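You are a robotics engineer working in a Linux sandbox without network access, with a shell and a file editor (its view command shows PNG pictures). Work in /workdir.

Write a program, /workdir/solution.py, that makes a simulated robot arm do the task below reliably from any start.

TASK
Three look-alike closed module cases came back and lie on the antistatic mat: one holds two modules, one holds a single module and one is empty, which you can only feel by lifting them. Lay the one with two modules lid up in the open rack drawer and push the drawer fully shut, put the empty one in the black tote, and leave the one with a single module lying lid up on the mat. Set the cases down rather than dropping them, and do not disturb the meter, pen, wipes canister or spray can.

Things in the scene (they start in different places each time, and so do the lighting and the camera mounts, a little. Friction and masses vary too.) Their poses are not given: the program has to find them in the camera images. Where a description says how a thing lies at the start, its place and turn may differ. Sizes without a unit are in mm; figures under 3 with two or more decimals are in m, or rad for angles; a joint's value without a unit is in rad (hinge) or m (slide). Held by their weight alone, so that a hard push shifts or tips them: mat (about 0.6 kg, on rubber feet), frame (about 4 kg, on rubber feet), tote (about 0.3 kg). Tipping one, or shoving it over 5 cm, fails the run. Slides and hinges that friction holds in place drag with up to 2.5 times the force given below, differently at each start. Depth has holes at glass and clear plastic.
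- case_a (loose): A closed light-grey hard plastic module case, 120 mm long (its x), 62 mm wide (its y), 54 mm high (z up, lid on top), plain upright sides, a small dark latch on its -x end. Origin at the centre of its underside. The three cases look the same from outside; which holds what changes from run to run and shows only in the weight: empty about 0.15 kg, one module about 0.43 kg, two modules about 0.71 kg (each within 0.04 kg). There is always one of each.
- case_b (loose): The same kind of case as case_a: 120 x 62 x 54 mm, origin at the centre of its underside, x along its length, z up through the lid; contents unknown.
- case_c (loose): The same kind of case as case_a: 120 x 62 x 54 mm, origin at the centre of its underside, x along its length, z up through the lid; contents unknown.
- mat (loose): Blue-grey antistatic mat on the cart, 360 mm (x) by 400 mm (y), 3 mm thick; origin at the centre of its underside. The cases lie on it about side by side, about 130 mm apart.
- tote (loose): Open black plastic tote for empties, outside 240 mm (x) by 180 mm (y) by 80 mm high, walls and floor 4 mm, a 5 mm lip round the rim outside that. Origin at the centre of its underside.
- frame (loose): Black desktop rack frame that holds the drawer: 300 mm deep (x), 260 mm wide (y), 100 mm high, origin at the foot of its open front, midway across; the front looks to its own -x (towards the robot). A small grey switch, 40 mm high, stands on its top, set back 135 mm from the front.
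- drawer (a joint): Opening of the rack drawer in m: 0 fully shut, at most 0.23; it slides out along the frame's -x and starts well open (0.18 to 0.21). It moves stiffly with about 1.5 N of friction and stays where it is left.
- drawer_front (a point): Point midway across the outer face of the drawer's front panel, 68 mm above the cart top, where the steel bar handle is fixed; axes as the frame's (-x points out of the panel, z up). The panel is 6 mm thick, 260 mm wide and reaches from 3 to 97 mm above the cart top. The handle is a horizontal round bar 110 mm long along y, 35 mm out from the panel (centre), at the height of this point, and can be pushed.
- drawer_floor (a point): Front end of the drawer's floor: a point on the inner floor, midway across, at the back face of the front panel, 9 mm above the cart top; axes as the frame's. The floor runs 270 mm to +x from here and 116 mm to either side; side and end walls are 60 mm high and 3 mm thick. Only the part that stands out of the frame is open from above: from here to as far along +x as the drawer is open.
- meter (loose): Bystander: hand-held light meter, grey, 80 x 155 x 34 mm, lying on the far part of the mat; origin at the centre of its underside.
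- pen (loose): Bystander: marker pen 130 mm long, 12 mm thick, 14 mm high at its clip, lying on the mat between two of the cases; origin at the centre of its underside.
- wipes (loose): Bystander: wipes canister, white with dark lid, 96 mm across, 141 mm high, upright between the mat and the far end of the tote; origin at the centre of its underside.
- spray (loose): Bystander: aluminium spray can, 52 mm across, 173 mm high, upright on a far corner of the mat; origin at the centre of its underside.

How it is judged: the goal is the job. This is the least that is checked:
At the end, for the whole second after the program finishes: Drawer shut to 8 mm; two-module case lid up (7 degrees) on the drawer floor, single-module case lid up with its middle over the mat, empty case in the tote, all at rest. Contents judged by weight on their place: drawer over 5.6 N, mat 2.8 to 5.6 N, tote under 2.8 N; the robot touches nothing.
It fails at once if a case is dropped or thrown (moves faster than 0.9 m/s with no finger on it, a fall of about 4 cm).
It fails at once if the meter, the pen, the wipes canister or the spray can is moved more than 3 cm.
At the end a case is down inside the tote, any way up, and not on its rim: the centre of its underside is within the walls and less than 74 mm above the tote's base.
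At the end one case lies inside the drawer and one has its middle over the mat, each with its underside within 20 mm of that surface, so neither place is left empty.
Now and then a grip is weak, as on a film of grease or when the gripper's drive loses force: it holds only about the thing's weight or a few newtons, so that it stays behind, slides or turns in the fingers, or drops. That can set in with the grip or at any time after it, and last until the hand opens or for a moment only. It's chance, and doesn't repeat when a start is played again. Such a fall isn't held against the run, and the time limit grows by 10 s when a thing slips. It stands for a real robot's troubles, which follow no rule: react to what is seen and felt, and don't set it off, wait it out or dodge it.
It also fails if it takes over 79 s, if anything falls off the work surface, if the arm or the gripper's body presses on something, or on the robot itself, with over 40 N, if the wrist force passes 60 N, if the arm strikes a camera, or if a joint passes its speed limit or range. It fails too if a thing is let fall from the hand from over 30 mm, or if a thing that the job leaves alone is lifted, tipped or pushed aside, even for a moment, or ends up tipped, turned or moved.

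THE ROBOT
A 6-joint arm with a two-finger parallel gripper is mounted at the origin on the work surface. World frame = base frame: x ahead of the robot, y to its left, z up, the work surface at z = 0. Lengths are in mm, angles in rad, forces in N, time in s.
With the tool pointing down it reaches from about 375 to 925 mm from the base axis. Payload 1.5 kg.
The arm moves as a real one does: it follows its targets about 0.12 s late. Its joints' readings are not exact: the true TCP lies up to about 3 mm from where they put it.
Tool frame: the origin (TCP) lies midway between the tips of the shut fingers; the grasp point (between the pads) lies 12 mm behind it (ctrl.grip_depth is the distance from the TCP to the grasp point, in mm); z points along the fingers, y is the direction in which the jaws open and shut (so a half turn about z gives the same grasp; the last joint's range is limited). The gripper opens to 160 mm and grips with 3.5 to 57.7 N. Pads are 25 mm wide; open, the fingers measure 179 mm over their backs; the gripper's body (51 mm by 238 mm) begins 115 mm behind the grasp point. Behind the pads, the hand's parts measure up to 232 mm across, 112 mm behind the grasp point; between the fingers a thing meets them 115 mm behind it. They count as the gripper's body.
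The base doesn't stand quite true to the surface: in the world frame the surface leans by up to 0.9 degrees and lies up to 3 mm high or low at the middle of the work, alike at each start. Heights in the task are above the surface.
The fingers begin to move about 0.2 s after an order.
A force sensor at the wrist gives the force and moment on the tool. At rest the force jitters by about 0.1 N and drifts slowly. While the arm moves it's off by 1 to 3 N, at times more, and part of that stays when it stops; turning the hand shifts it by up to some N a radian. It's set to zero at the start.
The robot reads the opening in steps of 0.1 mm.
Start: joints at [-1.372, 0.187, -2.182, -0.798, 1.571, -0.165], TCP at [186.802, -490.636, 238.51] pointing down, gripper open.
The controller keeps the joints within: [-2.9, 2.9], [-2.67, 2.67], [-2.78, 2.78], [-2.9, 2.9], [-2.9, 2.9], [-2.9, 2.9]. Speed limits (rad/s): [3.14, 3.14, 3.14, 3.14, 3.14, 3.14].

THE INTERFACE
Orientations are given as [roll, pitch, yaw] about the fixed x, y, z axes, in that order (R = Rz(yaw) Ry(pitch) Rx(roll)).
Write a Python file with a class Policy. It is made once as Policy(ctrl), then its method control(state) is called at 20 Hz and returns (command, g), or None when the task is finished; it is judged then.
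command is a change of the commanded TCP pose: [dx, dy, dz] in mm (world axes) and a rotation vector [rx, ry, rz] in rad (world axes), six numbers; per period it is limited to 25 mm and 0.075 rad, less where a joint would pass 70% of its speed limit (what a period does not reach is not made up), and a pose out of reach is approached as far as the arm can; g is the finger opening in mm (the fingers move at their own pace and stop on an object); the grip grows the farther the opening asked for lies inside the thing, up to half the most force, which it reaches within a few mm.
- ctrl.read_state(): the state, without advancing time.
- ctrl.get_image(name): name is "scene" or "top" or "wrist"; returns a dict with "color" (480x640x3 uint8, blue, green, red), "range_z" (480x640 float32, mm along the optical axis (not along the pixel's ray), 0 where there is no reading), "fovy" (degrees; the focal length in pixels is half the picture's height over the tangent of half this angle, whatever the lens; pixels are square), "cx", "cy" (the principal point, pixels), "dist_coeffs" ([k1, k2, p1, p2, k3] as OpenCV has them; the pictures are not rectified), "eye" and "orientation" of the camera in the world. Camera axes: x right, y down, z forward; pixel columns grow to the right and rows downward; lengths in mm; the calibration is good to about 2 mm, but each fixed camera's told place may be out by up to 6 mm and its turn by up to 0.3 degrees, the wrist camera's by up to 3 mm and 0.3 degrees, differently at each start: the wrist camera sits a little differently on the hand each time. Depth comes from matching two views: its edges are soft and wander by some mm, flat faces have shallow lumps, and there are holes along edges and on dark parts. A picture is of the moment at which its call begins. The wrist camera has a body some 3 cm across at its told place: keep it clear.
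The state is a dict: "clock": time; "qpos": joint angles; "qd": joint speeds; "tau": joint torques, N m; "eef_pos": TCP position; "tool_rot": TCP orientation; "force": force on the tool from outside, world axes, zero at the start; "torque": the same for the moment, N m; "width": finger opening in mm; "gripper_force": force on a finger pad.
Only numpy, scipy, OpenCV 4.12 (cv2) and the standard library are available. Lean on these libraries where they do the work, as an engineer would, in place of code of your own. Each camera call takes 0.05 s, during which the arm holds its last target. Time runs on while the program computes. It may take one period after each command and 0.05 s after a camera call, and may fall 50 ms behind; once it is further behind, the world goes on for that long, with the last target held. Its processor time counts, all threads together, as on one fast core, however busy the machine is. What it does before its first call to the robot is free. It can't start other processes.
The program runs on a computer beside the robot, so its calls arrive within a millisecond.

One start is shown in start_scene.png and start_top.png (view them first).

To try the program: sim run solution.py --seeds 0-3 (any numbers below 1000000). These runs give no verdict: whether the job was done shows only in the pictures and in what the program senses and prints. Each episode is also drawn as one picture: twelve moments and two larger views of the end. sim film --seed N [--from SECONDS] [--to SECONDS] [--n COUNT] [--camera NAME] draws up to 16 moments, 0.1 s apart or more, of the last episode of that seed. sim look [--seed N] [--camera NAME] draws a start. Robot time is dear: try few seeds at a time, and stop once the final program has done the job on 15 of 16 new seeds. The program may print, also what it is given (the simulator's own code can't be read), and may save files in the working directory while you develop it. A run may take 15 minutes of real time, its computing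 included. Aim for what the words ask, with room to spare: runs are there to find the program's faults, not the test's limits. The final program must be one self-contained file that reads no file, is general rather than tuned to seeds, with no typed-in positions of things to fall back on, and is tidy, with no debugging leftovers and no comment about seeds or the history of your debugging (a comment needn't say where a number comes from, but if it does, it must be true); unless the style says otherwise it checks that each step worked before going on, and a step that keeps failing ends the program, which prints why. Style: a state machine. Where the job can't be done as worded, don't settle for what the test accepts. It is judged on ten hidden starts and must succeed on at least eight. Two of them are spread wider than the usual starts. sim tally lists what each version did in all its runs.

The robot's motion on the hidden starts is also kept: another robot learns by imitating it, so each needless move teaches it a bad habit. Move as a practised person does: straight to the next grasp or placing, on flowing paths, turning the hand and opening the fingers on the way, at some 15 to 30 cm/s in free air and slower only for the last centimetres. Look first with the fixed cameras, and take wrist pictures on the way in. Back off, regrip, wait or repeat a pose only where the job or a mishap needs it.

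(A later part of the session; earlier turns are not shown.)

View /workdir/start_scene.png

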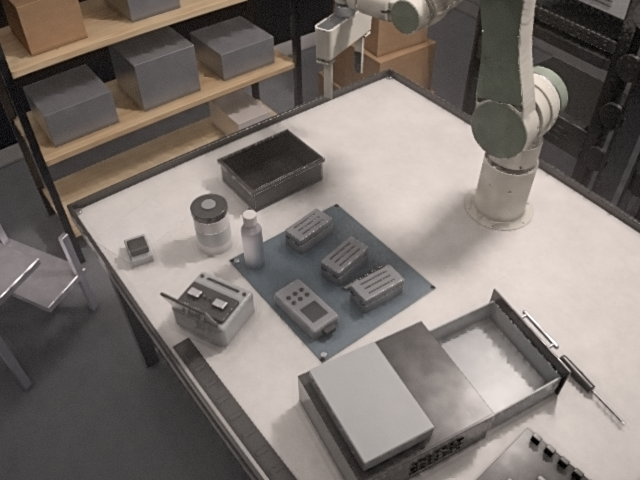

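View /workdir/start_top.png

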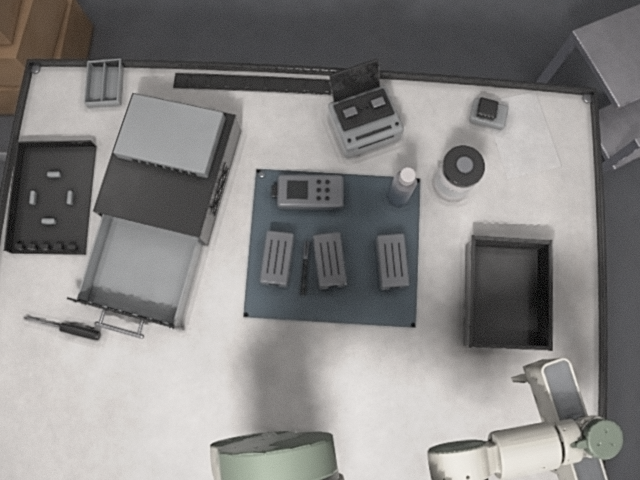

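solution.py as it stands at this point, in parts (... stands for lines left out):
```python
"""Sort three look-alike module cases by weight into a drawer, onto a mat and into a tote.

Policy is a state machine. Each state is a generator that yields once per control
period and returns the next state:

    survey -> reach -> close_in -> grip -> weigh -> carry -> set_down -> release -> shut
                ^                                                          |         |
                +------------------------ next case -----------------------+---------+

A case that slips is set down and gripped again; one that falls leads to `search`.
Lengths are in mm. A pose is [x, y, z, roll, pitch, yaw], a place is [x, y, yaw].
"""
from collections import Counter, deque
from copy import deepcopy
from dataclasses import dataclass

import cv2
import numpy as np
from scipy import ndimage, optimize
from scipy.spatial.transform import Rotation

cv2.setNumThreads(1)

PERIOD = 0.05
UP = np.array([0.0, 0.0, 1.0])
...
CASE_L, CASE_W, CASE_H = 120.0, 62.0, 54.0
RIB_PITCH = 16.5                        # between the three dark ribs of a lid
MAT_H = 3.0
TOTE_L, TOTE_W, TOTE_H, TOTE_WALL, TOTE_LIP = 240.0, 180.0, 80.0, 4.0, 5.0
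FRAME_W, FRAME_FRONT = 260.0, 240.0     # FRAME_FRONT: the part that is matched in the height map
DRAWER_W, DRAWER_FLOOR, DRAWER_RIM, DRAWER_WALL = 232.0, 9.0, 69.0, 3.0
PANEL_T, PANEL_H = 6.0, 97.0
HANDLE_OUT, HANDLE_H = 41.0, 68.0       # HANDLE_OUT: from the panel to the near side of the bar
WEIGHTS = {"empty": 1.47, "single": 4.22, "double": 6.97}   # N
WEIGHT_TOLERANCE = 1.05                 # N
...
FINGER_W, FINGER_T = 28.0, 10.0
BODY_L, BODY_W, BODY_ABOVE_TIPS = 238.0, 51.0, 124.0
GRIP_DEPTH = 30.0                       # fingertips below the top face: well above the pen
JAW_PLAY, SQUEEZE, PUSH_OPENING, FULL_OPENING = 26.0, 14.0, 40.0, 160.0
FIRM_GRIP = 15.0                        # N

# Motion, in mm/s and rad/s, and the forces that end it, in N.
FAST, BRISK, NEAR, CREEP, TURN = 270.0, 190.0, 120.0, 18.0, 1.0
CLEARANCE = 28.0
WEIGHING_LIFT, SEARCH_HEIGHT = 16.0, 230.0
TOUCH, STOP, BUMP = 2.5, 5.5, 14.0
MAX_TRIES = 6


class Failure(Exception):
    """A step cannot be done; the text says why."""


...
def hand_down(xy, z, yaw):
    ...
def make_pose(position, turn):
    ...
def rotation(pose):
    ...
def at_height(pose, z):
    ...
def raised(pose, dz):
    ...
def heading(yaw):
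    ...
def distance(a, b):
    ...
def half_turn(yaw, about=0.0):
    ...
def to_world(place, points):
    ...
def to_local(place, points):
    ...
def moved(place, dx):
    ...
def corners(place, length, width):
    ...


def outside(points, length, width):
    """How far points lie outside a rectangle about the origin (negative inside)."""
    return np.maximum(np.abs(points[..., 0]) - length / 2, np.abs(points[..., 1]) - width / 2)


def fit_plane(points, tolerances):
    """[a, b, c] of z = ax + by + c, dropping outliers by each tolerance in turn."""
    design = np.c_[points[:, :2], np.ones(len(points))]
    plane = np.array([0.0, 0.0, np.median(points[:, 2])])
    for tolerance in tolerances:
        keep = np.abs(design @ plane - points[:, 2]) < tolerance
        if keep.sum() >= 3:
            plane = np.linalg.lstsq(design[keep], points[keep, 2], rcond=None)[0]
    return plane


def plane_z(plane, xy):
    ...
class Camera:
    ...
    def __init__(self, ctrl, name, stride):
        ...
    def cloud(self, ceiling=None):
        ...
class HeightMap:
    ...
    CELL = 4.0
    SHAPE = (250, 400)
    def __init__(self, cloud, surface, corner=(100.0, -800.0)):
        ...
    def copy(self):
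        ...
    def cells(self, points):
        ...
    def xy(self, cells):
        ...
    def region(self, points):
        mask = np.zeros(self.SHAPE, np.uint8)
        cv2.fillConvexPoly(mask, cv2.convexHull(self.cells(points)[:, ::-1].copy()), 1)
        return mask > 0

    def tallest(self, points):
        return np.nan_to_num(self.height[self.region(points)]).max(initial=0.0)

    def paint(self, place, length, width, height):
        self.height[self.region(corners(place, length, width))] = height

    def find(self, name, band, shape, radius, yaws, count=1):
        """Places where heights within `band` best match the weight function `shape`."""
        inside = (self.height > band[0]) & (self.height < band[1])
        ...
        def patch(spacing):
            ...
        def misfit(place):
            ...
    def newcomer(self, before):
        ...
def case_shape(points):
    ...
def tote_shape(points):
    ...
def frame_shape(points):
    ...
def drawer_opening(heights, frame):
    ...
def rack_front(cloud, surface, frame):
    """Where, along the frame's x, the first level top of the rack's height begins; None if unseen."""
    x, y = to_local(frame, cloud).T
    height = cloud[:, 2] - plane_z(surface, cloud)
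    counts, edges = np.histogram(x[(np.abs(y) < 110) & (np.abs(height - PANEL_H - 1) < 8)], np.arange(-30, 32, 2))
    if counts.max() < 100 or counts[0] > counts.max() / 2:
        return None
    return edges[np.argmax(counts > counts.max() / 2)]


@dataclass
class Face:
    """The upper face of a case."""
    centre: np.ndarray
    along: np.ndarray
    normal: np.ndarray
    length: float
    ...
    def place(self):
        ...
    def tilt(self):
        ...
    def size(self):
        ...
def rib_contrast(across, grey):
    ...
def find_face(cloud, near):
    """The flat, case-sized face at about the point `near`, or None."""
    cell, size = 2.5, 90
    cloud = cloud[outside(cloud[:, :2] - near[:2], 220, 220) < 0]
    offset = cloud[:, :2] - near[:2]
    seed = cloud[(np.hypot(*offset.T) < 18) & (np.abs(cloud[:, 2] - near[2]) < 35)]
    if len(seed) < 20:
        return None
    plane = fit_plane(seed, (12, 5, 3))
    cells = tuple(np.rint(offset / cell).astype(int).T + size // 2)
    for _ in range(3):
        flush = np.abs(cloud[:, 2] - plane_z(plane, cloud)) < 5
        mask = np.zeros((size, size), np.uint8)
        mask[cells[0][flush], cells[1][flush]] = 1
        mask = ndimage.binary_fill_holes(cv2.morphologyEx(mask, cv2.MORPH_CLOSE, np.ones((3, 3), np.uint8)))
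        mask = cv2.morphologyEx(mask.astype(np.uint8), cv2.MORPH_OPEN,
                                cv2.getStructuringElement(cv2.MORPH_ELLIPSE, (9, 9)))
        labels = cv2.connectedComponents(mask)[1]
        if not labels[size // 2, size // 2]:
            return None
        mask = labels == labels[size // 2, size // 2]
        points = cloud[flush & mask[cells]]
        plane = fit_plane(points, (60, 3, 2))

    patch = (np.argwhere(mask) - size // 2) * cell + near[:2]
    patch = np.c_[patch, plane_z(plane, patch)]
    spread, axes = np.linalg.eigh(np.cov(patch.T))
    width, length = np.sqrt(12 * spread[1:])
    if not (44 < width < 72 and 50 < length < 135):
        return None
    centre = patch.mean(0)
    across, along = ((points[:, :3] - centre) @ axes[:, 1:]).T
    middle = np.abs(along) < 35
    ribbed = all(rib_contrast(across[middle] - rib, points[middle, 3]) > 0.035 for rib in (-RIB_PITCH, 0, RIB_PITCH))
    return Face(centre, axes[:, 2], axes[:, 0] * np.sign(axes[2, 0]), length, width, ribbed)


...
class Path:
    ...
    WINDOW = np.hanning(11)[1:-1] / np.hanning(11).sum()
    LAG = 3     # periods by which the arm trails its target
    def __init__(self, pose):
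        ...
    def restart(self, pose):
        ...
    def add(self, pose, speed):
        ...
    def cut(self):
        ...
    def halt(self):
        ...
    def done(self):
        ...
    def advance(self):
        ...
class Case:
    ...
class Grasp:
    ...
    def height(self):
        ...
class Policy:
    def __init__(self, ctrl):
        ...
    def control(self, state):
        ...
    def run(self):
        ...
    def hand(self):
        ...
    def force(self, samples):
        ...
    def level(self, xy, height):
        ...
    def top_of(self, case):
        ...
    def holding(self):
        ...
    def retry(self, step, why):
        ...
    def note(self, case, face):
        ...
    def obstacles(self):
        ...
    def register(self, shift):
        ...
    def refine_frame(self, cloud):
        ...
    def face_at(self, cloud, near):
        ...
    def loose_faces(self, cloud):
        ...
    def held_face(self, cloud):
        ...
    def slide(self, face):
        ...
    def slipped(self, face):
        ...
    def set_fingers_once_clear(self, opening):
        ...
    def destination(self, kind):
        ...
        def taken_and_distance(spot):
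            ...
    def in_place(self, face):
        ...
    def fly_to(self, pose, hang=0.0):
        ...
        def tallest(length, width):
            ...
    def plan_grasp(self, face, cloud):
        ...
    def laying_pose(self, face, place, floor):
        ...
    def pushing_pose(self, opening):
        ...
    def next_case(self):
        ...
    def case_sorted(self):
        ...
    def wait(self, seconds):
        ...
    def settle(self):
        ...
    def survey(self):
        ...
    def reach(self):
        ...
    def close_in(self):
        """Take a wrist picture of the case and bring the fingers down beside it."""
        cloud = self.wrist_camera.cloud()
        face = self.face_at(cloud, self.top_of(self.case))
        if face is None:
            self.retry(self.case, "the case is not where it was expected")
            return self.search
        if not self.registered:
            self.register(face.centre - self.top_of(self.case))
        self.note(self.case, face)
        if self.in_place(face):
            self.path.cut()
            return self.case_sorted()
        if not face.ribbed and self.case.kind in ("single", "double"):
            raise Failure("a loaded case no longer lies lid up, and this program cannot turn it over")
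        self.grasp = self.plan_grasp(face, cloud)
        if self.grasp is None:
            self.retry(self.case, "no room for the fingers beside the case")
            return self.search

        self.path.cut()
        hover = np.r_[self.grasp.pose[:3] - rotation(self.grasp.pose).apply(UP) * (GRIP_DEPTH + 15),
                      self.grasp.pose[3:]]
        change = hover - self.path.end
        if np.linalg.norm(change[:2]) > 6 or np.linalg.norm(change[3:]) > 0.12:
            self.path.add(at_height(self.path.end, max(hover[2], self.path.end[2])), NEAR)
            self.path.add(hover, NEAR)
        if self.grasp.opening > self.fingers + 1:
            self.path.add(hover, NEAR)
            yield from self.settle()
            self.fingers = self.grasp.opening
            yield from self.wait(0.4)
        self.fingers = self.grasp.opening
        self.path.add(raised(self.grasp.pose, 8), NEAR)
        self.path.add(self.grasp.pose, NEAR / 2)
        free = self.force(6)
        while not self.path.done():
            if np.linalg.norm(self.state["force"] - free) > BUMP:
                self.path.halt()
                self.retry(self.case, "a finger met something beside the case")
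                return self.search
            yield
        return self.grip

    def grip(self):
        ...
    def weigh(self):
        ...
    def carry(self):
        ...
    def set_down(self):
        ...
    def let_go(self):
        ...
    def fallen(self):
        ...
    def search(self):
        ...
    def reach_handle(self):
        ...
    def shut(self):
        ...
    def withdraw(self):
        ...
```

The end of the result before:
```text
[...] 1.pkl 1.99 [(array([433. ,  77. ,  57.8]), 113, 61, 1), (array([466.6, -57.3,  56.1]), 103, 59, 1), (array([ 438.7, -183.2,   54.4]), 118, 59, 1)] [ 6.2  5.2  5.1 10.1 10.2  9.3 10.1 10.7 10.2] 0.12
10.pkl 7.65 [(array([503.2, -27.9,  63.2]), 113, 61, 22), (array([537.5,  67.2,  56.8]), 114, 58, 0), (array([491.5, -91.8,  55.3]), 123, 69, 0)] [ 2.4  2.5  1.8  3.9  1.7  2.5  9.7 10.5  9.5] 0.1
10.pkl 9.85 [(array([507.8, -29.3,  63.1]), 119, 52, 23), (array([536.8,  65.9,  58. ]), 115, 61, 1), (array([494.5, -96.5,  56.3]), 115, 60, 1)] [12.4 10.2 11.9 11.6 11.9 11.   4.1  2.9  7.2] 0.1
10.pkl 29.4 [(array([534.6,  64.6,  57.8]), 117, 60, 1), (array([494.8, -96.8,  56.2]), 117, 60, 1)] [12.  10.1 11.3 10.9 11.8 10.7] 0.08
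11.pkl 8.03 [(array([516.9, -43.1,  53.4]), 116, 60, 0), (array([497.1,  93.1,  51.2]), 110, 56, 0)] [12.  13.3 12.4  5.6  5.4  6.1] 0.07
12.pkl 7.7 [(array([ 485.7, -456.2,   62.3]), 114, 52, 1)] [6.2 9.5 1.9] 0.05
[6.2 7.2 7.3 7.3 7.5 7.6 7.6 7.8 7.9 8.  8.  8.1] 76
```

```bash
cd /workdir; python3 - <<'E'
s=open('solution.py').read()
def rep(a,b,n=1):
    global s
    assert s.count(a)==n,(s.count(a),a)
    s=s.replace(a,b)
rep('''            raise Failure("a loaded case no longer lies lid up, and this program cannot turn it over")
''','''            self.retry(self.case, "a loaded case does not show its lid, and this program cannot turn it over")
            yield from self.settle()
            return self.close_in
''')
rep("> 0.035 for","> 0.03 for")
open('solution.py','w').write(s)
E
sed -n '/^class Policy/,$p' solution.py; awk 'length>120' solution.py
cat solution.py devtail.py inject.py > dev.py; for a in "('double',26,0.6) 6" "('double',38,0.6) 8" "('empty',12,0.6) 9"; do set -- $a; echo "$1" > inject.txt;  sim run dev.py --seeds $2 | grep -vE "^    [0-9.]+ (grip|weigh|close_in|set_down|let_go)$"; done
```

```text
class Policy:
    def __init__(self, ctrl):
        self.top_camera, self.wrist_camera = Camera(ctrl, "top", 1), Camera(ctrl, "wrist", 2)
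        self.state = ctrl.read_state()
        self.sent = self.hand()
        self.path = Path(self.sent)
        self.fingers = self.state["width"]
        self.forces = deque(maxlen=6)
        self.tries = Counter()
        self.registered = self.had_fall = False
        self.clear_z = 0.0      # above this the fingertips are clear of the case last let go
        self.machine = self.run()

    def control(self, state):
        self.state = state
        self.forces.append(np.array(state["force"]))
        try:
            next(self.machine)
        except StopIteration:
            return None
        pose = self.path.advance()
        command = np.r_[pose[:3] - self.sent[:3], (rotation(pose) * rotation(self.sent).inv()).as_rotvec()]
        self.sent = pose
        return command, self.fingers

    def run(self):
        step = self.survey
        try:
            while step:
                step = yield from step()
            print("done: cases sorted, drawer shut")
        except Failure as why:
            print(f"giving up in {step.__name__}: {why}")
            self.path.cut()
            yield from self.settle()

    # ---- sensing and bookkeeping

    def hand(self):
        return make_pose(self.state["eef_pos"], Rotation.from_euler("xyz", self.state["tool_rot"]))

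    def force(self, samples):
        return np.mean(list(self.forces)[-samples:], axis=0)

    def level(self, xy, height):
        """World z of a height above the work surface."""
        return plane_z(self.surface, xy) + height

    def top_of(self, case):
        return np.r_[case.place[:2], self.level(case.place, case.top)]

    def holding(self):
        return abs(self.state["width"] - self.grasp.span) < 9

    def retry(self, step, why):
        """Count a mishap, and give up on a step that keeps failing."""
        self.tries[step] += 1
        if self.tries[step] >= MAX_TRIES:
            raise Failure(f"{why} ({MAX_TRIES} tries)")
        print(f"{why}; trying again")

    def note(self, case, face):
        """Record where a case lies."""
        case.place, case.top = face.place, face.centre[2] - self.level(face.centre, 0)

    def obstacles(self):
        """The map of the fixed things with the other cases drawn in."""
        heights = self.fixed.copy()
        for case in self.cases:
            if case is not self.case:
                heights.paint(case.place, CASE_L, CASE_W, case.top)
        return heights

    def register(self, shift):
        """Correct what the top camera saw by its offset from the nearer wrist camera."""
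        for xy in [self.tote, self.frame, self.fixed.corner, *self.mat_spots, *(case.place for case in self.cases)]:
            xy[:2] += shift[:2]
        self.surface[2] += shift[2] - self.surface[:2] @ shift[:2]
        self.registered = True

    def refine_frame(self, cloud):
        front = rack_front(cloud, self.surface, self.frame)
        if front is not None:
            self.frame = moved(self.frame, front)

    def face_at(self, cloud, near):
        """The face about `near`. From close by, the gripper's body hides the rear end of it."""
        face = find_face(cloud, near)
        if face is not None and face.size[0] == CASE_L:
            hidden = max(CASE_L - 6 - face.length, 0)
            face.centre -= face.along * (face.along @ rotation(self.hand()).apply([1, 0, 0])) * hidden / 2
        return face

    def loose_faces(self, cloud):
        """The upper faces of all cases in a cloud, the highest first."""
        seen, known = HeightMap(cloud, self.surface, self.fixed.corner), self.fixed.copy()
        faces = []
        for _ in range(8):
            spot = seen.newcomer(known)
            if spot is None:
                break
            known.paint(np.r_[spot[:2], 0], 40, 40, np.inf)
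            face = find_face(cloud, np.r_[spot[:2], self.level(spot, spot[2])])
            if face is not None and all(distance(face.centre, other.centre) > 25 for other in faces):
                known.paint(face.place, face.size[0], face.size[1], np.inf)
                faces.append(face)
        return sorted(faces, key=lambda face: -face.centre[2])

    def held_face(self, cloud):
        hand = self.hand()
        return self.face_at(cloud, hand[:3] - rotation(hand).apply(UP) * GRIP_DEPTH * 0.7)

    def slide(self, face):
        """How far the held case has slid towards the fingertips."""
        return GRIP_DEPTH + (face.centre - self.hand()[:3]) @ rotation(self.hand()).apply(UP)

    def slipped(self, face):
        """Whether the held case has slid or turned in the fingers."""
        return abs(self.slide(face)) > 6 or -face.normal @ rotation(self.hand()).apply(UP) < np.cos(0.07)

    def set_fingers_once_clear(self, opening):
        if self.state["eef_pos"][2] > self.clear_z:
            self.fingers = opening

    def destination(self, kind):
        """Middle, free length and width, and floor height of where a kind of case belongs."""
        if kind == "empty":
            return self.tote, TOTE_L, TOTE_W, TOTE_WALL
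        if kind == "double":
            return moved(self.frame, -self.opening / 2), self.opening, DRAWER_W, DRAWER_FLOOR

        def taken_and_distance(spot):
            taken = any(distance(spot, case.place) < 80 for case in self.cases if case is not self.case)
            return taken, distance(spot, self.case.place)

        return min(self.mat_spots, key=taken_and_distance), CASE_L, CASE_L, MAT_H

    def in_place(self, face):
        """Whether the case with this upper face lies as the job asks."""
        if face is None or self.case.kind is None:
            return False
        place, length, width, floor = self.destination(self.case.kind)
        gap = face.centre[2] - face.size[2] - self.level(face.centre, floor)
        return (outside(to_local(place, face.centre), length, width) < -20 and abs(gap) < 10
                and face.tilt < 0.07 and (face.ribbed or self.case.kind == "empty"))

    # ---- planning

    def fly_to(self, pose, hang=0.0):
        """Up, across and clear of all on the way, to above `pose`; `hang` is a load's reach below the tips."""
        start, heights = self.path.end, self.obstacles()

        def tallest(length, width):
            return heights.tallest(np.vstack([corners(p[[0, 1, 5]], length, width) for p in (start, pose)]))

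        long_side = CASE_L + 40 if hang else FINGER_W + 40
        need = max(max(tallest(long_side, self.fingers + 70), MAT_H + CASE_H, self.case.top) + hang,
                   tallest(BODY_W + 40, BODY_L + 40) - BODY_ABOVE_TIPS)
        z = self.level((start + pose) / 2, need + CLEARANCE)
        if start[2] < z:
            self.path.add(at_height(start, z), FAST)
        self.path.add(at_height(pose, max(z, pose[2])), FAST)

    def plan_grasp(self, face, cloud):
        """The first grasp, across the case or else along it, that leaves room for the hand."""
        length, width, _ = face.size
        normal = face.normal if face.tilt > 0.06 else UP
        tips = face.centre - GRIP_DEPTH * normal
        cloud = cloud[np.abs((cloud[:, :3] - tips) @ normal - GRIP_DEPTH / 2) < GRIP_DEPTH / 2 + 5, :3]
        heights = self.obstacles()
        for span, ahead in ((width, face.along), (length, np.cross(normal, face.along))):
            ahead = ahead * (1 if ahead[:2] @ heading(self.path.end[5] / 2) > 0 else -1)
            pose = make_pose(tips, Rotation.align_vectors([-normal, ahead], [UP, [1, 0, 0]], [np.inf, 1])[0])
            body = corners(pose[[0, 1, 5]], BODY_W + 10, BODY_L + 10)
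            if self.level(tips, heights.tallest(body)) > tips[2] + BODY_ABOVE_TIPS:
                continue
            offset = pose - self.hand()
            if np.linalg.norm(offset[:2]) < 10 and abs(offset[5]) < 0.15 and offset[2] > -GRIP_DEPTH:
                return Grasp(face, pose, span, self.fingers)      # the fingers are beside it already
            x, y, _ = np.abs(rotation(pose).inv().apply(cloud - tips)).T
            for opening in (span + JAW_PLAY, span + JAW_PLAY / 2):
                under = (x < FINGER_W / 2 + 2) & (y > span / 2 + 7) & (y < opening / 2 + FINGER_T + 2)
                if under.sum() < 15:
                    return Grasp(face, pose, span, opening)
        return None

    def laying_pose(self, face, place, floor):
        """The hand pose that lays the held case level at `place`, from its face as seen in the hand."""
        # A case held by its ends goes into the drawer crosswise, where the fingers have more room.
        quarter_turn = self.grasp.span == CASE_L and self.case.kind != "double"
        yaw = half_turn(place[2] + quarter_turn * np.pi / 2, self.path.end[5] / 2)
        lid = np.r_[place[:2], self.level(place, floor + self.grasp.height)]
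        pose = hand_down(lid, lid[2] - GRIP_DEPTH, yaw)
        if face is None or not self.slipped(face):
            return pose
        into_hand = rotation(self.hand()).inv()
        normal = (rotation(pose) * into_hand).apply(face.normal)
        turn = Rotation.align_vectors(UP, normal)[0] * rotation(pose)
        return make_pose(lid - (turn * into_hand).apply(face.centre - self.hand()[:3]), turn)

    def pushing_pose(self, opening):
        """The fingers' edges against the handle of a drawer that is this far open."""
        place = moved(self.frame, -opening - PANEL_T - HANDLE_OUT - FINGER_W / 2)
        return hand_down(place, self.level(place, HANDLE_H - 14), place[2])

    def next_case(self):
        """Choose the nearest unsorted case. The last one's contents follow from the other two."""
        left = [case for case in self.cases if not case.sorted]
        if len(left) == 1 and left[0].kind is None:
            left[0].kind, = WEIGHTS.keys() - {case.kind for case in self.cases}
            if left[0].kind == "single" and not self.had_fall:
                left = []
        if not left:
            return self.withdraw
        self.case = min(left, key=lambda case: distance(case.place, self.path.end))
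        return self.reach

    def case_sorted(self):
        self.case.sorted = True
        return self.reach_handle if self.case.kind == "double" else self.next_case()

    # ---- short actions used by the states

    def wait(self, seconds):
        for _ in range(round(seconds / PERIOD)):
            yield

    def settle(self):
        while not self.path.done():
            yield

    # ---- states

    def survey(self):
        """Find cases, tote and drawer with the top camera."""
        while True:
            cloud = self.top_camera.cloud(ceiling=210)
            low = cloud[::23]
            self.surface = fit_plane(low[(np.abs(low[:, 2]) < 35) & (np.hypot(*low[:, :2].T) < 950)], (15, 8, 5, 5))
            heights = HeightMap(cloud, self.surface)
            yaws = np.radians(np.arange(-48, 49, 8))
            try:
                places = heights.find("three cases", (39, 75), case_shape, 92, np.radians(np.arange(-90, 90, 15)), 3)
                self.tote, = heights.find("the tote", (45, 100), tote_shape, 192, yaws)
                frame, = heights.find("the rack frame", (80, 160), frame_shape, 216, yaws)
                self.frame = moved(frame, -FRAME_FRONT / 2)
                self.opening = drawer_opening(heights, self.frame)
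                break
            except Failure as why:
                self.retry("survey", str(why))
                yield

        # Thin walls read too low in the depth picture, so draw them at their known heights.
        drawer = moved(self.frame, -self.opening / 2)
        heights.paint(drawer, self.opening, DRAWER_W + 2 * DRAWER_WALL + 8, DRAWER_RIM)
        heights.paint(drawer, self.opening, DRAWER_W - 8, DRAWER_FLOOR)
        heights.paint(moved(self.frame, -self.opening - PANEL_T / 2), PANEL_T, FRAME_W, PANEL_H)
        heights.paint(self.tote, TOTE_L + 2 * TOTE_LIP, TOTE_W + 2 * TOTE_LIP, TOTE_H)
        heights.paint(self.tote, TOTE_L - 4 * TOTE_WALL, TOTE_W - 4 * TOTE_WALL, TOTE_WALL)
        self.cases = []
        for place in places:
            place[2] = half_turn(place[2])
            heights.paint(place, CASE_L + 24, CASE_W + 24, MAT_H)
            self.cases.append(Case(place.copy()))
        self.fixed, self.mat_spots = heights, places
        self.surface[2] = -self.surface[:2] @ np.mean(places, axis=0)[:2]
        return self.next_case()

    def reach(self):
        """Fly to the case, opening the fingers on the way."""
        top = self.top_of(self.case)
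        yaw = half_turn(self.case.place[2], self.path.end[5] / 2)
        self.fly_to(hand_down(top, top[2] + (46 if self.registered else 70), yaw))
        self.path.add(hand_down(top, top[2] + 15, yaw), NEAR)
        while self.path.ahead and distance(self.state["eef_pos"], top) > 22:
            self.set_fingers_once_clear(CASE_W + JAW_PLAY)
            yield
        return self.close_in

    def close_in(self):
        """Take a wrist picture of the case and bring the fingers down beside it."""
        cloud = self.wrist_camera.cloud()
        face = self.face_at(cloud, self.top_of(self.case))
        if face is None:
            self.retry(self.case, "the case is not where it was expected")
            return self.search
        if not self.registered:
            self.register(face.centre - self.top_of(self.case))
        self.note(self.case, face)
        if self.in_place(face):
            self.path.cut()
            return self.case_sorted()
        if not face.ribbed and self.case.kind in ("single", "double"):
            self.retry(self.case, "a loaded case does not show its lid, and this program cannot turn it over")
            yield from self.settle()
            return self.close_in
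        self.grasp = self.plan_grasp(face, cloud)
        if self.grasp is None:
            self.retry(self.case, "no room for the fingers beside the case")
            return self.search

        self.path.cut()
        hover = np.r_[self.grasp.pose[:3] - rotation(self.grasp.pose).apply(UP) * (GRIP_DEPTH + 15),
                      self.grasp.pose[3:]]
        change = hover - self.path.end
        if np.linalg.norm(change[:2]) > 6 or np.linalg.norm(change[3:]) > 0.12:
            self.path.add(at_height(self.path.end, max(hover[2], self.path.end[2])), NEAR)
            self.path.add(hover, NEAR)
        if self.grasp.opening > self.fingers + 1:
            self.path.add(hover, NEAR)
            yield from self.settle()
            self.fingers = self.grasp.opening
            yield from self.wait(0.4)
        self.fingers = self.grasp.opening
        self.path.add(raised(self.grasp.pose, 8), NEAR)
        self.path.add(self.grasp.pose, NEAR / 2)
        free = self.force(6)
        while not self.path.done():
            if np.linalg.norm(self.state["force"] - free) > BUMP:
                self.path.halt()
                self.retry(self.case, "a finger met something beside the case")
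                return self.search
            yield
        return self.grip

    def grip(self):
        """Shut the fingers; the force sensor's zero is read before they touch."""
        self.fingers = self.grasp.span - SQUEEZE
        yield from self.wait(0.3)
        self.tare = self.force(3)
        for _ in range(20):
            if self.holding() and self.state["gripper_force"] > FIRM_GRIP:
                return self.weigh
            yield
        self.retry(self.case, "no firm grip on the case")
        return self.let_go

    def weigh(self):
        """Lift the case a little, hold it still and read its weight."""
        if self.case.kind:
            return self.carry
        self.path.add(raised(self.grasp.pose, WEIGHING_LIFT), NEAR / 2)
        yield from self.settle()
        yield from self.wait(0.5)
        face = self.held_face(self.wrist_camera.cloud())
        weight = (self.tare - self.force(6))[2]
        kind = min(WEIGHTS.keys() - {case.kind for case in self.cases}, key=lambda k: abs(WEIGHTS[k] - weight))
        if face is None or self.slipped(face) or self.state["gripper_force"] < FIRM_GRIP:
            self.retry(self.case, "the case slipped while it was weighed")
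        elif abs(WEIGHTS[kind] - weight) > WEIGHT_TOLERANCE:
            self.retry(self.case, f"the weight of {weight:.1f} N is unclear")
        else:
            print(f"{weight:.1f} N: {kind}")
            self.case.kind = kind
            if not self.in_place(self.grasp.face) and (self.grasp.face.ribbed or kind == "empty"):
                return self.carry
        if face is None or not self.slipped(face):
            self.goal, self.doubt = self.grasp.pose, 0.0
        elif self.slide(face) < WEIGHING_LIFT - 1:
            self.goal, self.doubt = raised(self.grasp.pose, max(self.slide(face), 0)), 3.0
        else:
            return self.let_go
        return self.set_down

    def carry(self):
        """Take the case to just above its destination and see how it sits in the hand by then."""
        place, _, _, floor = self.destination(self.case.kind)
        goal = self.laying_pose(None, place, floor)
        self.fly_to(goal, hang=self.grasp.height - GRIP_DEPTH)
        self.path.add(raised(goal, GRIP_DEPTH + 10), BRISK)
        while self.path.ahead:
            if not self.holding():
                return self.fallen()
            if np.linalg.norm(self.state["force"] - self.tare + WEIGHTS[self.case.kind] * UP) > BUMP:
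                self.path.halt()
                self.retry(self.case, "the case met something on the way")
                self.path.add(raised(self.path.end, CLEARANCE), NEAR)
                yield from self.settle()
                return self.carry
            yield
        cloud = self.wrist_camera.cloud()
        if self.case.kind == "double":
            self.refine_frame(cloud)
        place, face = self.destination(self.case.kind)[0], self.held_face(cloud)
        self.goal = self.laying_pose(face, place, floor)
        # A case that cannot be made out may hang lower, so feel for the floor all the way down.
        self.doubt = 5.0 if face else GRIP_DEPTH + 10
        self.case.place, self.case.top = place.copy(), floor + self.grasp.height
        return self.set_down

    def set_down(self):
        """Lower the case, creeping where the height is in doubt, until its weight is off the wrist."""
        self.path.add(raised(self.goal, self.doubt + 1), NEAR if self.doubt else NEAR / 3)
        self.path.add(raised(self.goal, -min(1.6 * self.doubt, 8)), CREEP)
        while not self.path.done():
            near = self.state["eef_pos"][2] - self.goal[2] < 12
            if not self.holding():
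                return self.fallen()
            if (self.state["force"] - self.tare)[2] > (TOUCH if near else STOP):
                self.path.halt()
                break
            yield
        return self.let_go

    def let_go(self):
        """Open the fingers and see whether the case lies as it should."""
        self.fingers = self.grasp.opening
        for _ in range(20):
            yield
            if self.state["width"] > self.grasp.span + 2:
                break
        self.clear_z = self.state["eef_pos"][2] + GRIP_DEPTH + 8
        face = self.face_at(self.wrist_camera.cloud(), self.top_of(self.case))
        if face is not None:
            self.note(self.case, face)
        if self.in_place(face):
            return self.case_sorted()
        if self.case.kind:
            self.retry(self.case, "the case does not lie right")
        return self.close_in if face else self.search

    def fallen(self):
        self.path.cut()
        self.had_fall = True
        self.retry(self.case, "the case slipped out of the fingers")
        self.case.place = self.hand()[[0, 1, 5]]
        return self.search

    def search(self):
        """Look down from higher up for the lost case, and for any that it has knocked aside."""
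        self.path.cut()
        view = hand_down(self.case.place, self.level(self.case.place, SEARCH_HEIGHT), half_turn(self.path.end[5]))
        self.fly_to(view)
        self.clear_z = view[2] - 80
        while not self.path.done():
            self.set_fingers_once_clear(FULL_OPENING)
            yield
        yield from self.wait(0.3)
        self.clear_z = 0.0

        faces = self.loose_faces(self.wrist_camera.cloud(ceiling=view[2] - 20))
        others = [case for case in self.cases if case is not self.case]
        strays = [face for face in faces if all(distance(face.centre, case.place) > 15 for case in others)]
        if not strays:
            self.retry(self.case, "the case cannot be made out from here")
            seen = HeightMap(self.top_camera.cloud(ceiling=view[2] - 20), self.surface)
            spot = seen.newcomer(self.obstacles())
            if spot is not None:
                self.case.place = np.r_[spot[:2], view[5]]
            return self.search
        if len(strays) == 1:
            self.note(self.case, strays[0])
            if self.in_place(strays[0]):
                return self.case_sorted()

        # The cases look alike, so whichever has moved must be weighed anew.
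        missing = [case for case in others if not (case.sorted and case.kind != "single")
                   and all(distance(face.centre, case.place) > 15 for face in faces)]
        missing.sort(key=lambda case: distance(case.place, view))
        for case, face in zip([self.case] + missing, strays):
            self.note(case, face)
            case.kind, case.sorted = None, False
        return self.next_case()

    def reach_handle(self):
        """Hop over the drawer's front and come down before its handle, narrowing the fingers."""
        start = self.pushing_pose(self.opening + 22)
        self.fly_to(start)
        self.path.add(start, BRISK)
        while self.path.ahead:
            self.set_fingers_once_clear(PUSH_OPENING)
            yield
        self.clear_z = 0.0
        return self.shut

    def shut(self):
        """Push the drawer in until the frame stops it, and see that no gap is left."""
        if self.opening > 20:
            self.path.add(self.pushing_pose(self.opening - 6), NEAR * 0.7)
            self.path.add(self.pushing_pose(10), BRISK * 0.9)
        self.path.add(self.pushing_pose(-15), CREEP)
        inward, drag = heading(self.frame[2]), deque(maxlen=30)
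        while not self.path.done():
            yield
            force = self.state["force"] - self.tare
            left = (self.pushing_pose(0) - self.hand())[:2] @ inward
            drag.append(-force[:2] @ inward)
            if np.linalg.norm(force) > BUMP + 6 or (left < 20 and drag[-1] > np.median(drag) + STOP):
                break
        self.path.halt()
        self.path.add(self.path.end + np.r_[-16 * inward, 6, 0, 0, 0], NEAR)
        yield from self.wait(0.15)
        front = rack_front(self.wrist_camera.cloud(), self.surface, self.frame)
        self.opening = max(left if front is None else -front - PANEL_T, 0)
        if self.opening < 5:
            return self.next_case()
        self.retry("shut", f"the drawer is still {self.opening:.0f} mm open")
        yield from self.settle()
        return self.shut if front is not None else self.reach_handle

    def withdraw(self):
        """Lift the hand clear of what it touched last."""
        self.path.add(raised(self.path.end, 60), BRISK)
        yield from self.settle()
seed 6: stopped at 12.41 s: the force at the wrist passed 60 N (12.41 s, 0.11 s of it while the program computed)
  peaks (forces smoothed over 0.04 s; joint_speed as a share of its limit): {'wrist_N': 64.05, 'joint_speed': 0.29}
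  printed:
    0.00 reach
    7.2 N: double
    4.81 carry
    INJECT 6.1083 [506.39476412 -36.96405985 122.56378788]
    the case slipped out of the fingers; trying again
    6.76 search
    8.01 reach
    a finger met something beside the case; trying again
    9.26 search
    a finger met something beside the case; trying again
    12.36 search
seed 6 drawn, picture: /workdir/pics/film_31_6.png
1 run
seed 8: ran (15.34 s, 0.09 s of it while the program computed)
  peaks (forces smoothed over 0.04 s; joint_speed as a share of its limit): {'wrist_N': 9.2, 'joint_speed': 0.26}
  printed:
    0.00 reach
    6.9 N: double
    4.79 carry
    INJECT 6.6917 [495.11622908 151.11746687 122.73492808]
    the case slipped out of the fingers; trying again
    7.34 search
    6.9 N: double
    the case does not lie right; trying again
    a loaded case does not show its lid, and this program cannot turn it over; trying again
    a loaded case does not show its lid, and this program cannot turn it over; trying again
    a loaded case does not show its lid, and this program cannot turn it over; trying again
    giving up in close_in: a loaded case does not show its lid, and this program cannot turn it over (6 tries)
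    13.69 end
    log 13
seed 8 drawn, picture: /workdir/pics/film_32_8.png
1 run
seed 9: ran (32.47 s, 0.07 s of it while the program computed)
  peaks (forces smoothed over 0.04 s; joint_speed as a share of its limit): {'wrist_N': 21.79, 'joint_speed': 0.34}
  printed:
    0.00 reach
    4.5 N: single
    5.67 reach
    1.5 N: empty
    9.27 carry
    INJECT 9.8667 [ 461.2091669  -185.85514581  100.71736873]
    the case slipped out of the fingers; trying again
    10.52 search
    11.72 reach
    1.3 N: empty
    15.72 carry
    19.22 reach
    23.07 carry
    26.12 reach_handle
    27.62 shut
    30.27 withdraw
    done: cases sorted, drawer shut
    31.07 end
    log 14
seed 9 drawn, picture: /workdir/pics/film_33_9.png
1 run
```

```bash
cd /workdir; sim film --seed 6 --from 7.9 --to 12.4 --n 16 --camera wrist; ls -t pics | head -3
```

View /workdir/pics/film_32_8.png

```text
picture: /workdir/pics/part_1_6.png
part_1_6.png
film_33_9.png
film_32_8.png
```

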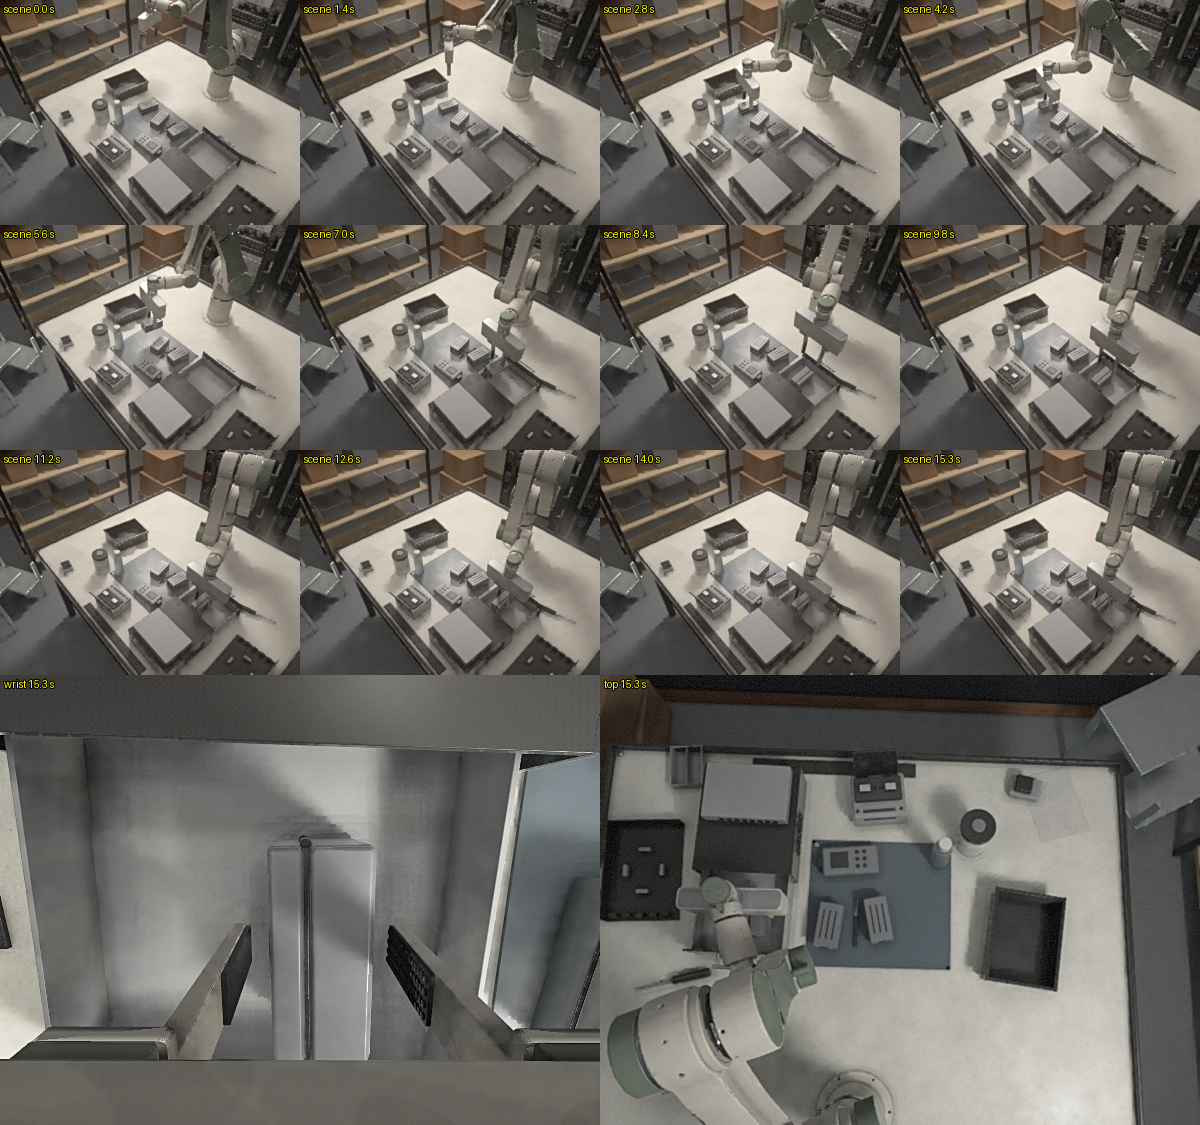

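View /workdir/pics/part_1_6.png

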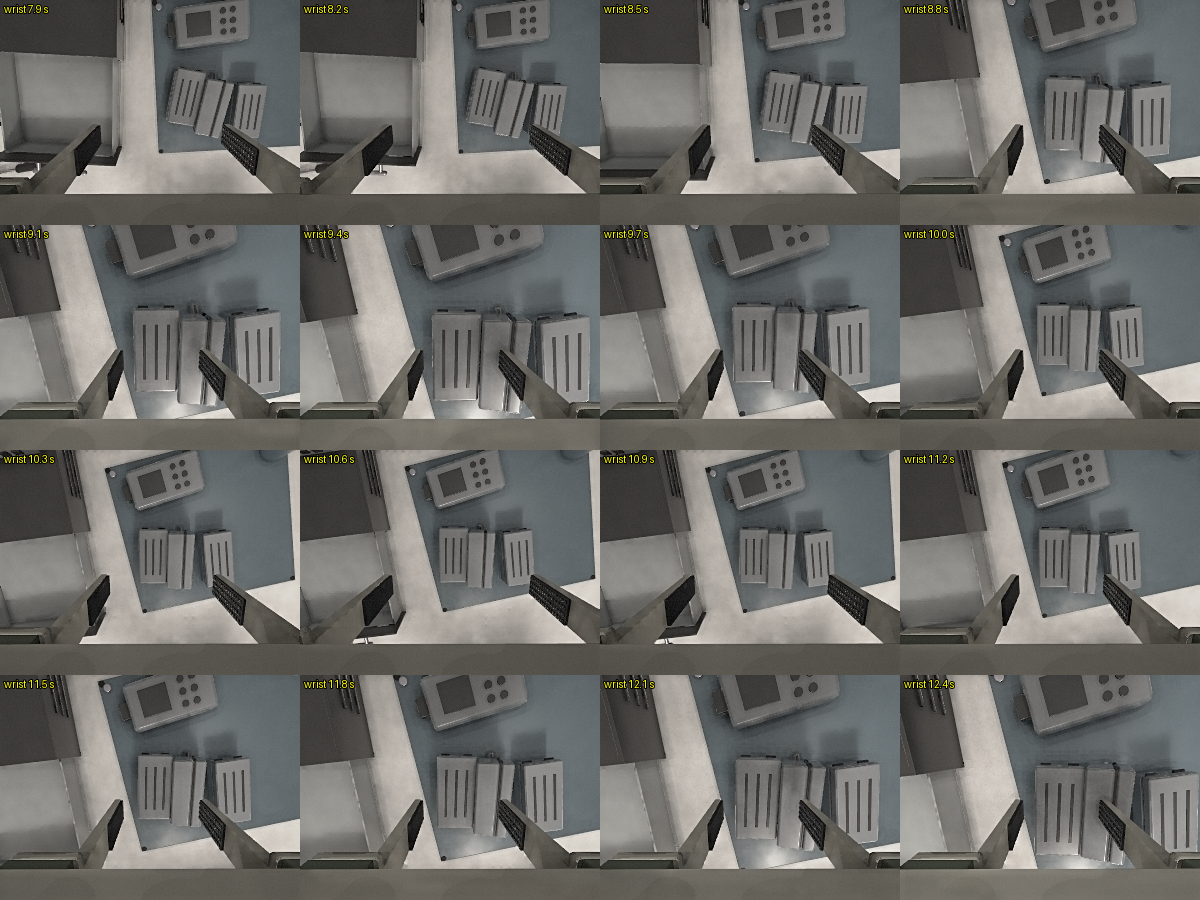

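```bash
cd /workdir; cp solution.py v7.py; python3 - <<'E'
s=open('solution.py').read()
def rep(a,b,n=1):
    global s
    assert s.count(a)==n,(s.count(a),a)
    s=s.replace(a,b)
def between(a,b,new):
    global s
    i=s.index(a); j=s.index(b,i); s=s[:i]+new+s[j:]
between("    survey -> reach","Lengths are in mm.",'''    survey -> reach -> close_in -> grip -> weigh -> carry -> set_down -> let_go -> next case
    after the two-module case:  reach_handle -> shut -> next case
    after the last case:        withdraw

A case that slips is set down and gripped again. One that falls leads to `search`,
and a loaded one that has landed on another face to `turn_over`.
''')
rep("MAX_TRIES = 6","TIPPING_ANGLE = np.radians(60)          # well past where a case topples onto its next face\nMAX_TRIES = 6")
rep('''def fit_plane(''','''def box_points(x, y, z):
    """Points that fill the box with these ranges."""
    ticks = [np.linspace(low, high, int((high - low) / 12) + 2) for low, high in (x, y, z)]
    return np.stack(np.meshgrid(*ticks), -1).reshape(-1, 3)


# In the tool frame: the gripper's body, the wrist with its camera, and fingers open about a case's ends.
BODY = np.vstack([box_points((-BODY_W / 2, BODY_W / 2), (-BODY_L / 2, BODY_L / 2), (-200, -BODY_ABOVE_TIPS)),
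                  box_points((-55, 95), (-55, 55), (-330, -180))])
FINGERS = box_points((-FINGER_W / 2, FINGER_W / 2), (CASE_L / 2, (CASE_L + JAW_PLAY) / 2 + FINGER_T),
                     (-BODY_ABOVE_TIPS, 0))
HAND = np.vstack([BODY, FINGERS, FINGERS * [1, -1, 1]])


def fit_plane(''')
rep('''    def paint(self''','''    def under(self, points):
        """The greatest height at and next to each point."""
        cells = np.clip(self.cells(points), 0, np.array(self.SHAPE) - 1)
        return ndimage.maximum_filter(np.nan_to_num(self.height), 3)[tuple(cells.T)]

    def paint(self''')
rep('''    along: np.ndarray
''','''    along: np.ndarray
    across: np.ndarray  # on a side face, towards the lid
''')
rep('''    return Face(centre, axes[:, 2], axes[:, 0]''','''    # On a side face, the dark seam runs off the middle, on the lid's side.
    darkest = [np.sort(points[middle & (np.abs(across - side) < 6), 3])[:30].sum() for side in (-8, 8)]
    lidward = axes[:, 1] if darkest[1] < darkest[0] else -axes[:, 1]
    return Face(centre, axes[:, 2], lidward, axes[:, 0]''')
between("\n        def taken_and_distance","    def in_place",'''        return self.spots_on_mat()[0], CASE_L, CASE_L, MAT_H

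    def spots_on_mat(self):
        """Where the cases lay at the start; free ones first, then near ones."""
        def rank(spot):
            taken = any(distance(spot, case.place) < 80 for case in self.cases if case is not self.case)
            return taken, distance(spot, self.case.place)

        return sorted(self.mat_spots, key=rank)

    def needs_turning(self, face):
        return self.had_fall and not face.ribbed and self.case.kind != "empty"

''')
rep('''(face.ribbed or self.case.kind == "empty"))

    # ---- planning''','''not self.needs_turning(face))

    # ---- planning''')
between("    def plan_grasp","    def laying_pose",'''    def fits(self, parts, pose, heights):
        """Whether these parts of the hand stay above everything in the map."""
        points = rotation(pose).apply(parts) + pose[:3]
        return np.all(points[:, 2] > self.level(points, heights.under(points)))

    def plan_grasp(self, face, cloud):
        """The first grasp that leaves room for the hand: by the case's sides, or else by its ends."""
        length, width, _ = face.size
        normal = face.normal if face.tilt > 0.06 else UP
        tips, hand, heights = face.centre - GRIP_DEPTH * normal, self.hand(), self.obstacles()
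        cloud = cloud[((cloud[:, :3] - tips) @ normal > 0) & (cloud[:, 2] < hand[2] - 10), :3]

        def forward(axis):
            return axis if axis[:2] @ heading(self.path.end[5] / 2) > 0 else -axis

        options = [(width, forward(face.along)), (length, forward(face.across))]
        if self.needs_turning(face):
            # To be turned it is held by its ends, camera on the lid's side, if the last joint reaches.
            options = [(length, face.across)] * int(face.across[0] > -0.6) + options[:1]
        for span, ahead in options:
            pose = make_pose(tips, Rotation.align_vectors([-normal, ahead], [UP, [1, 0, 0]], [np.inf, 1])[0])
            if not self.fits(BODY, pose, heights):
                continue
            if distance(pose, hand) < 10 and abs(pose[5] - hand[5]) < 0.15 and hand[2] < face.centre[2]:
                return Grasp(face, pose, span, self.fingers)      # the fingers are beside it already
            x, y, _ = np.abs(rotation(pose).inv().apply(cloud - tips)).T
            for opening in (span + JAW_PLAY, span + JAW_PLAY / 2):
                under = (x < FINGER_W / 2 + 2) & (y > span / 2 + 7) & (y < opening / 2 + FINGER_T + 2)
                if under.sum() < 15:
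                    return Grasp(face, pose, span, opening)
        return None

''')
rep('''    def pushing_pose(''','''    def plan_tipping(self):
        """A free spot on the mat, and the hand pose from which the held case topples onto it."""
        length, width, height = self.grasp.face.size
        heights = self.obstacles()
        row = max(self.mat_spots, key=lambda spot: spot[1]) - min(self.mat_spots, key=lambda spot: spot[1])
        yaw = half_turn(np.arctan2(row[1], row[0]), self.path.end[5])
        cos, sin = heading(TIPPING_ANGLE)
        ahead = height / 2 + width / 2 * cos - (height - GRIP_DEPTH) * sin
        above = MAT_H + width / 2 * sin + (height - GRIP_DEPTH) * cos
        for spot, back, lidward in product(self.spots_on_mat(), (0, 30), (yaw, yaw - np.copysign(np.pi, yaw))):
            place = moved(np.r_[spot[:2], half_turn(yaw + np.pi / 2)], -back)
            xy = place[:2] + ahead * heading(lidward)
            pose = np.r_[xy, self.level(xy, above), np.pi, -TIPPING_ANGLE, lidward]
            halfway = raised(pose, 40) * [1, 1, 1, 1, 0.5, 1]
            if (heights.tallest(corners(place, length + 10, height + 60)) < 25
                    and self.fits(HAND, pose, heights) and self.fits(HAND, halfway, heights)):
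                return place, pose
        raise Failure("no room on the mat to turn the case lid up")

    def pushing_pose(''')
rep("from dataclasses import dataclass\n","from dataclasses import dataclass\nfrom itertools import product\n")
rep('''    def case_sorted(self):''','''    def move_case(self):
        return self.turn_over if self.needs_turning(self.grasp.face) else self.carry

    def case_sorted(self):''')
between("    def fallen(self):","    def search(self)","")
rep('''    # ---- short actions''','''    def fallen(self):
        self.retry(self.case, "the case slipped out of the fingers")
        self.case.place = self.hand()[[0, 1, 5]]
        return self.search

    # ---- short actions''')
rep('''    def next_case(self):''','''    # ---- transitions

    def next_case(self):''')
rep('''    # ---- states
''','''    def follow_loaded(self):
        """Follow the plan with a case in the hand. Returns the state that deals with a mishap, if any."""
        while self.path.ahead:
            if not self.holding():
                return self.fallen()
            if np.linalg.norm(self.state["force"] - self.tare + WEIGHTS[self.case.kind] * UP) > BUMP:
                self.path.halt()
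                self.retry(self.case, "the case met something on the way")
                self.path.add(raised(self.path.end, CLEARANCE), NEAR)
                yield from self.settle()
                return self.move_case()
            yield
        return None

    # ---- states
''')
between('''        self.path.add(hand_down(top, top[2] + 15, yaw), NEAR)''',"    def close_in",'''        if not self.had_fall:
            self.path.add(hand_down(top, top[2] + 15, yaw), NEAR)
        # The picture is taken on the way in; once things have been knocked about, from rest.
        while (not self.path.done() if self.had_fall
               else self.path.ahead and distance(self.state["eef_pos"], top) > 22):
            self.set_fingers_once_clear(CASE_W + JAW_PLAY)
            yield
        return self.close_in

''')
between('''        if not face.ribbed and self.case.kind in''',"        self.grasp = self.plan_grasp","")
rep('''        self.path.add(raised(self.grasp.pose, 8), NEAR)
        self.path.add(self.grasp.pose, NEAR / 2)
''','''        speed = NEAR / 3 if self.had_fall else NEAR
        self.path.add(self.grasp.pose + (hover - self.grasp.pose) * 0.2, speed)
        self.path.add(self.grasp.pose, min(speed, NEAR / 2))
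''')
rep('''        if np.linalg.norm(change[:2]) > 6 or''','''        if self.had_fall and change[2] < 0 or np.linalg.norm(change[:2]) > 6 or''')
rep("                return self.weigh\n","                return self.move_case() if self.case.kind else self.weigh\n")
rep('''        if self.case.kind:
            return self.carry
''','')
rep('''            if not self.in_place(self.grasp.face) and (self.grasp.face.ribbed or kind == "empty"):
                return self.carry
''','''            if not self.in_place(self.grasp.face):
                return self.move_case()
''')
between('''        while self.path.ahead:
            if not self.holding():
                return self.fallen()
            if np.linalg.norm(self.state["force"] - self.tare + WEIGHTS[self.case.kind] * UP) > BUMP:
                self.path.halt()
                self.retry(self.case, "the case met something on the way")
                self.path.add(raised(self.path.end, CLEARANCE), NEAR)
                yield from self.settle()
                return self.carry''',"        cloud = self.wrist_camera.cloud()\n        if self.case.kind",'''        mishap = yield from self.follow_loaded()
        if mishap:
            return mishap
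''')
rep('''    def set_down(self):''','''    def turn_over(self):
        """Give a case a quarter turn on the mat. One held by its sides is only brought there."""
        self.retry("turn", "the loaded case is not lid up")
        length, width, height = self.grasp.face.size
        if self.grasp.span == length:
            (place, self.goal), top = self.plan_tipping(), width
        else:
            place, top = self.spots_on_mat()[0], height
            self.goal = self.laying_pose(None, place, MAT_H)
        self.fly_to(hand_down(self.goal, self.goal[2], self.goal[5]), hang=height - GRIP_DEPTH + 10)
        self.path.add(at_height(self.goal, self.path.end[2]), NEAR)
        self.path.add(raised(self.goal, 30), NEAR)
        mishap = yield from self.follow_loaded()
        if mishap:
            return mishap
        self.case.place, self.case.top, self.doubt = place.copy(), MAT_H + top, 10.0
        return self.set_down

    def set_down(self):''')
rep('''        face = self.face_at(self.wrist_camera.cloud(), self.top_of(self.case))
        if face is not None:''','''        if self.case.kind and self.needs_turning(self.grasp.face):
            yield from self.wait(0.4)       # while it topples
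            return self.reach
        face = self.face_at(self.wrist_camera.cloud(), self.top_of(self.case))
        if face is not None:''')
rep('''        self.path.cut()
        view =''','''        self.path.cut()
        self.had_fall = True
        view =''')
rep('''            case.kind, case.sorted = None, False
        return self.next_case()
''','''            case.kind, case.sorted = None, False
        return self.reach
''')
rep('''        """Look down from higher up for the lost case, and for any that it has knocked aside."""''','''        """Look down for the lost case and any that it has knocked aside; go on with the highest."""''')
open('solution.py','w').write(s)
E
cat solution.py devtail.py inject.py > dev.py; for a in "('double',38,0.6) 8" "('double',26,0.6) 6"; do set -- $a; echo "$1" > inject.txt;  sim run dev.py --seeds $2 | grep -vE "^    [0-9.]+ (grip|weigh|let_go)$"; done
```

```text
seed 8: ran (54.59 s, 0.09 s of it while the program computed)
  peaks (forces smoothed over 0.04 s; joint_speed as a share of its limit): {'wrist_N': 16.2, 'joint_speed': 0.61}
  printed:
    0.00 reach
    2.04 close_in
    6.9 N: double
    4.79 carry
    INJECT 6.6917 [495.120333   151.09981656 122.73465574]
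    7.24 set_down
    the case slipped out of the fingers; trying again
    7.34 search
    8.69 reach
    9.59 close_in
    7.2 N: double
    the loaded case is not lid up; trying again
    15.09 turn_over
    18.84 set_down
    20.64 reach
    23.09 close_in
    25.29 carry
    the case slipped out of the fingers; trying again
    25.79 search
    26.94 reach
    27.89 close_in
    7.2 N: double
    31.34 carry
    33.79 set_down
    35.24 reach_handle
    36.74 shut
    39.44 reach
    40.89 close_in
    4.1 N: single
    44.29 set_down
    45.44 reach
    46.64 close_in
    48.84 carry
    51.09 set_down
    52.39 withdraw
    done: cases sorted, drawer shut
    53.19 end
    log 15
seed 8 drawn, picture: /workdir/pics/film_34_8.png
1 run
seed 6: ran (54.05 s, 0.05 s of it while the program computed)
  peaks (forces smoothed over 0.04 s; joint_speed as a share of its limit): {'wrist_N': 18.19, 'joint_speed': 0.54}
  printed:
    0.00 reach
    1.95 close_in
    7.2 N: double
    4.70 carry
    INJECT 6.0 [506.60308736 -36.20301185 122.54504862]
    the case slipped out of the fingers; trying again
    6.65 search
    7.90 reach
    9.00 close_in
    6.9 N: double
    the loaded case is not lid up; trying again
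    14.50 turn_over
    17.50 set_down
    19.60 reach
    22.05 close_in
    24.30 carry
    27.00 set_down
    28.30 reach_handle
    29.85 shut
    32.60 reach
    34.25 close_in
    4.3 N: single
    37.70 set_down
    38.85 reach
    40.10 close_in
    42.30 carry
    the case slipped out of the fingers; trying again
    42.80 search
    43.90 reach
    44.85 close_in
    1.3 N: empty
    48.30 carry
    50.45 set_down
    51.85 withdraw
    done: cases sorted, drawer shut
    52.65 end
    log 16
seed 6 drawn, picture: /workdir/pics/film_35_6.png
1 run
```

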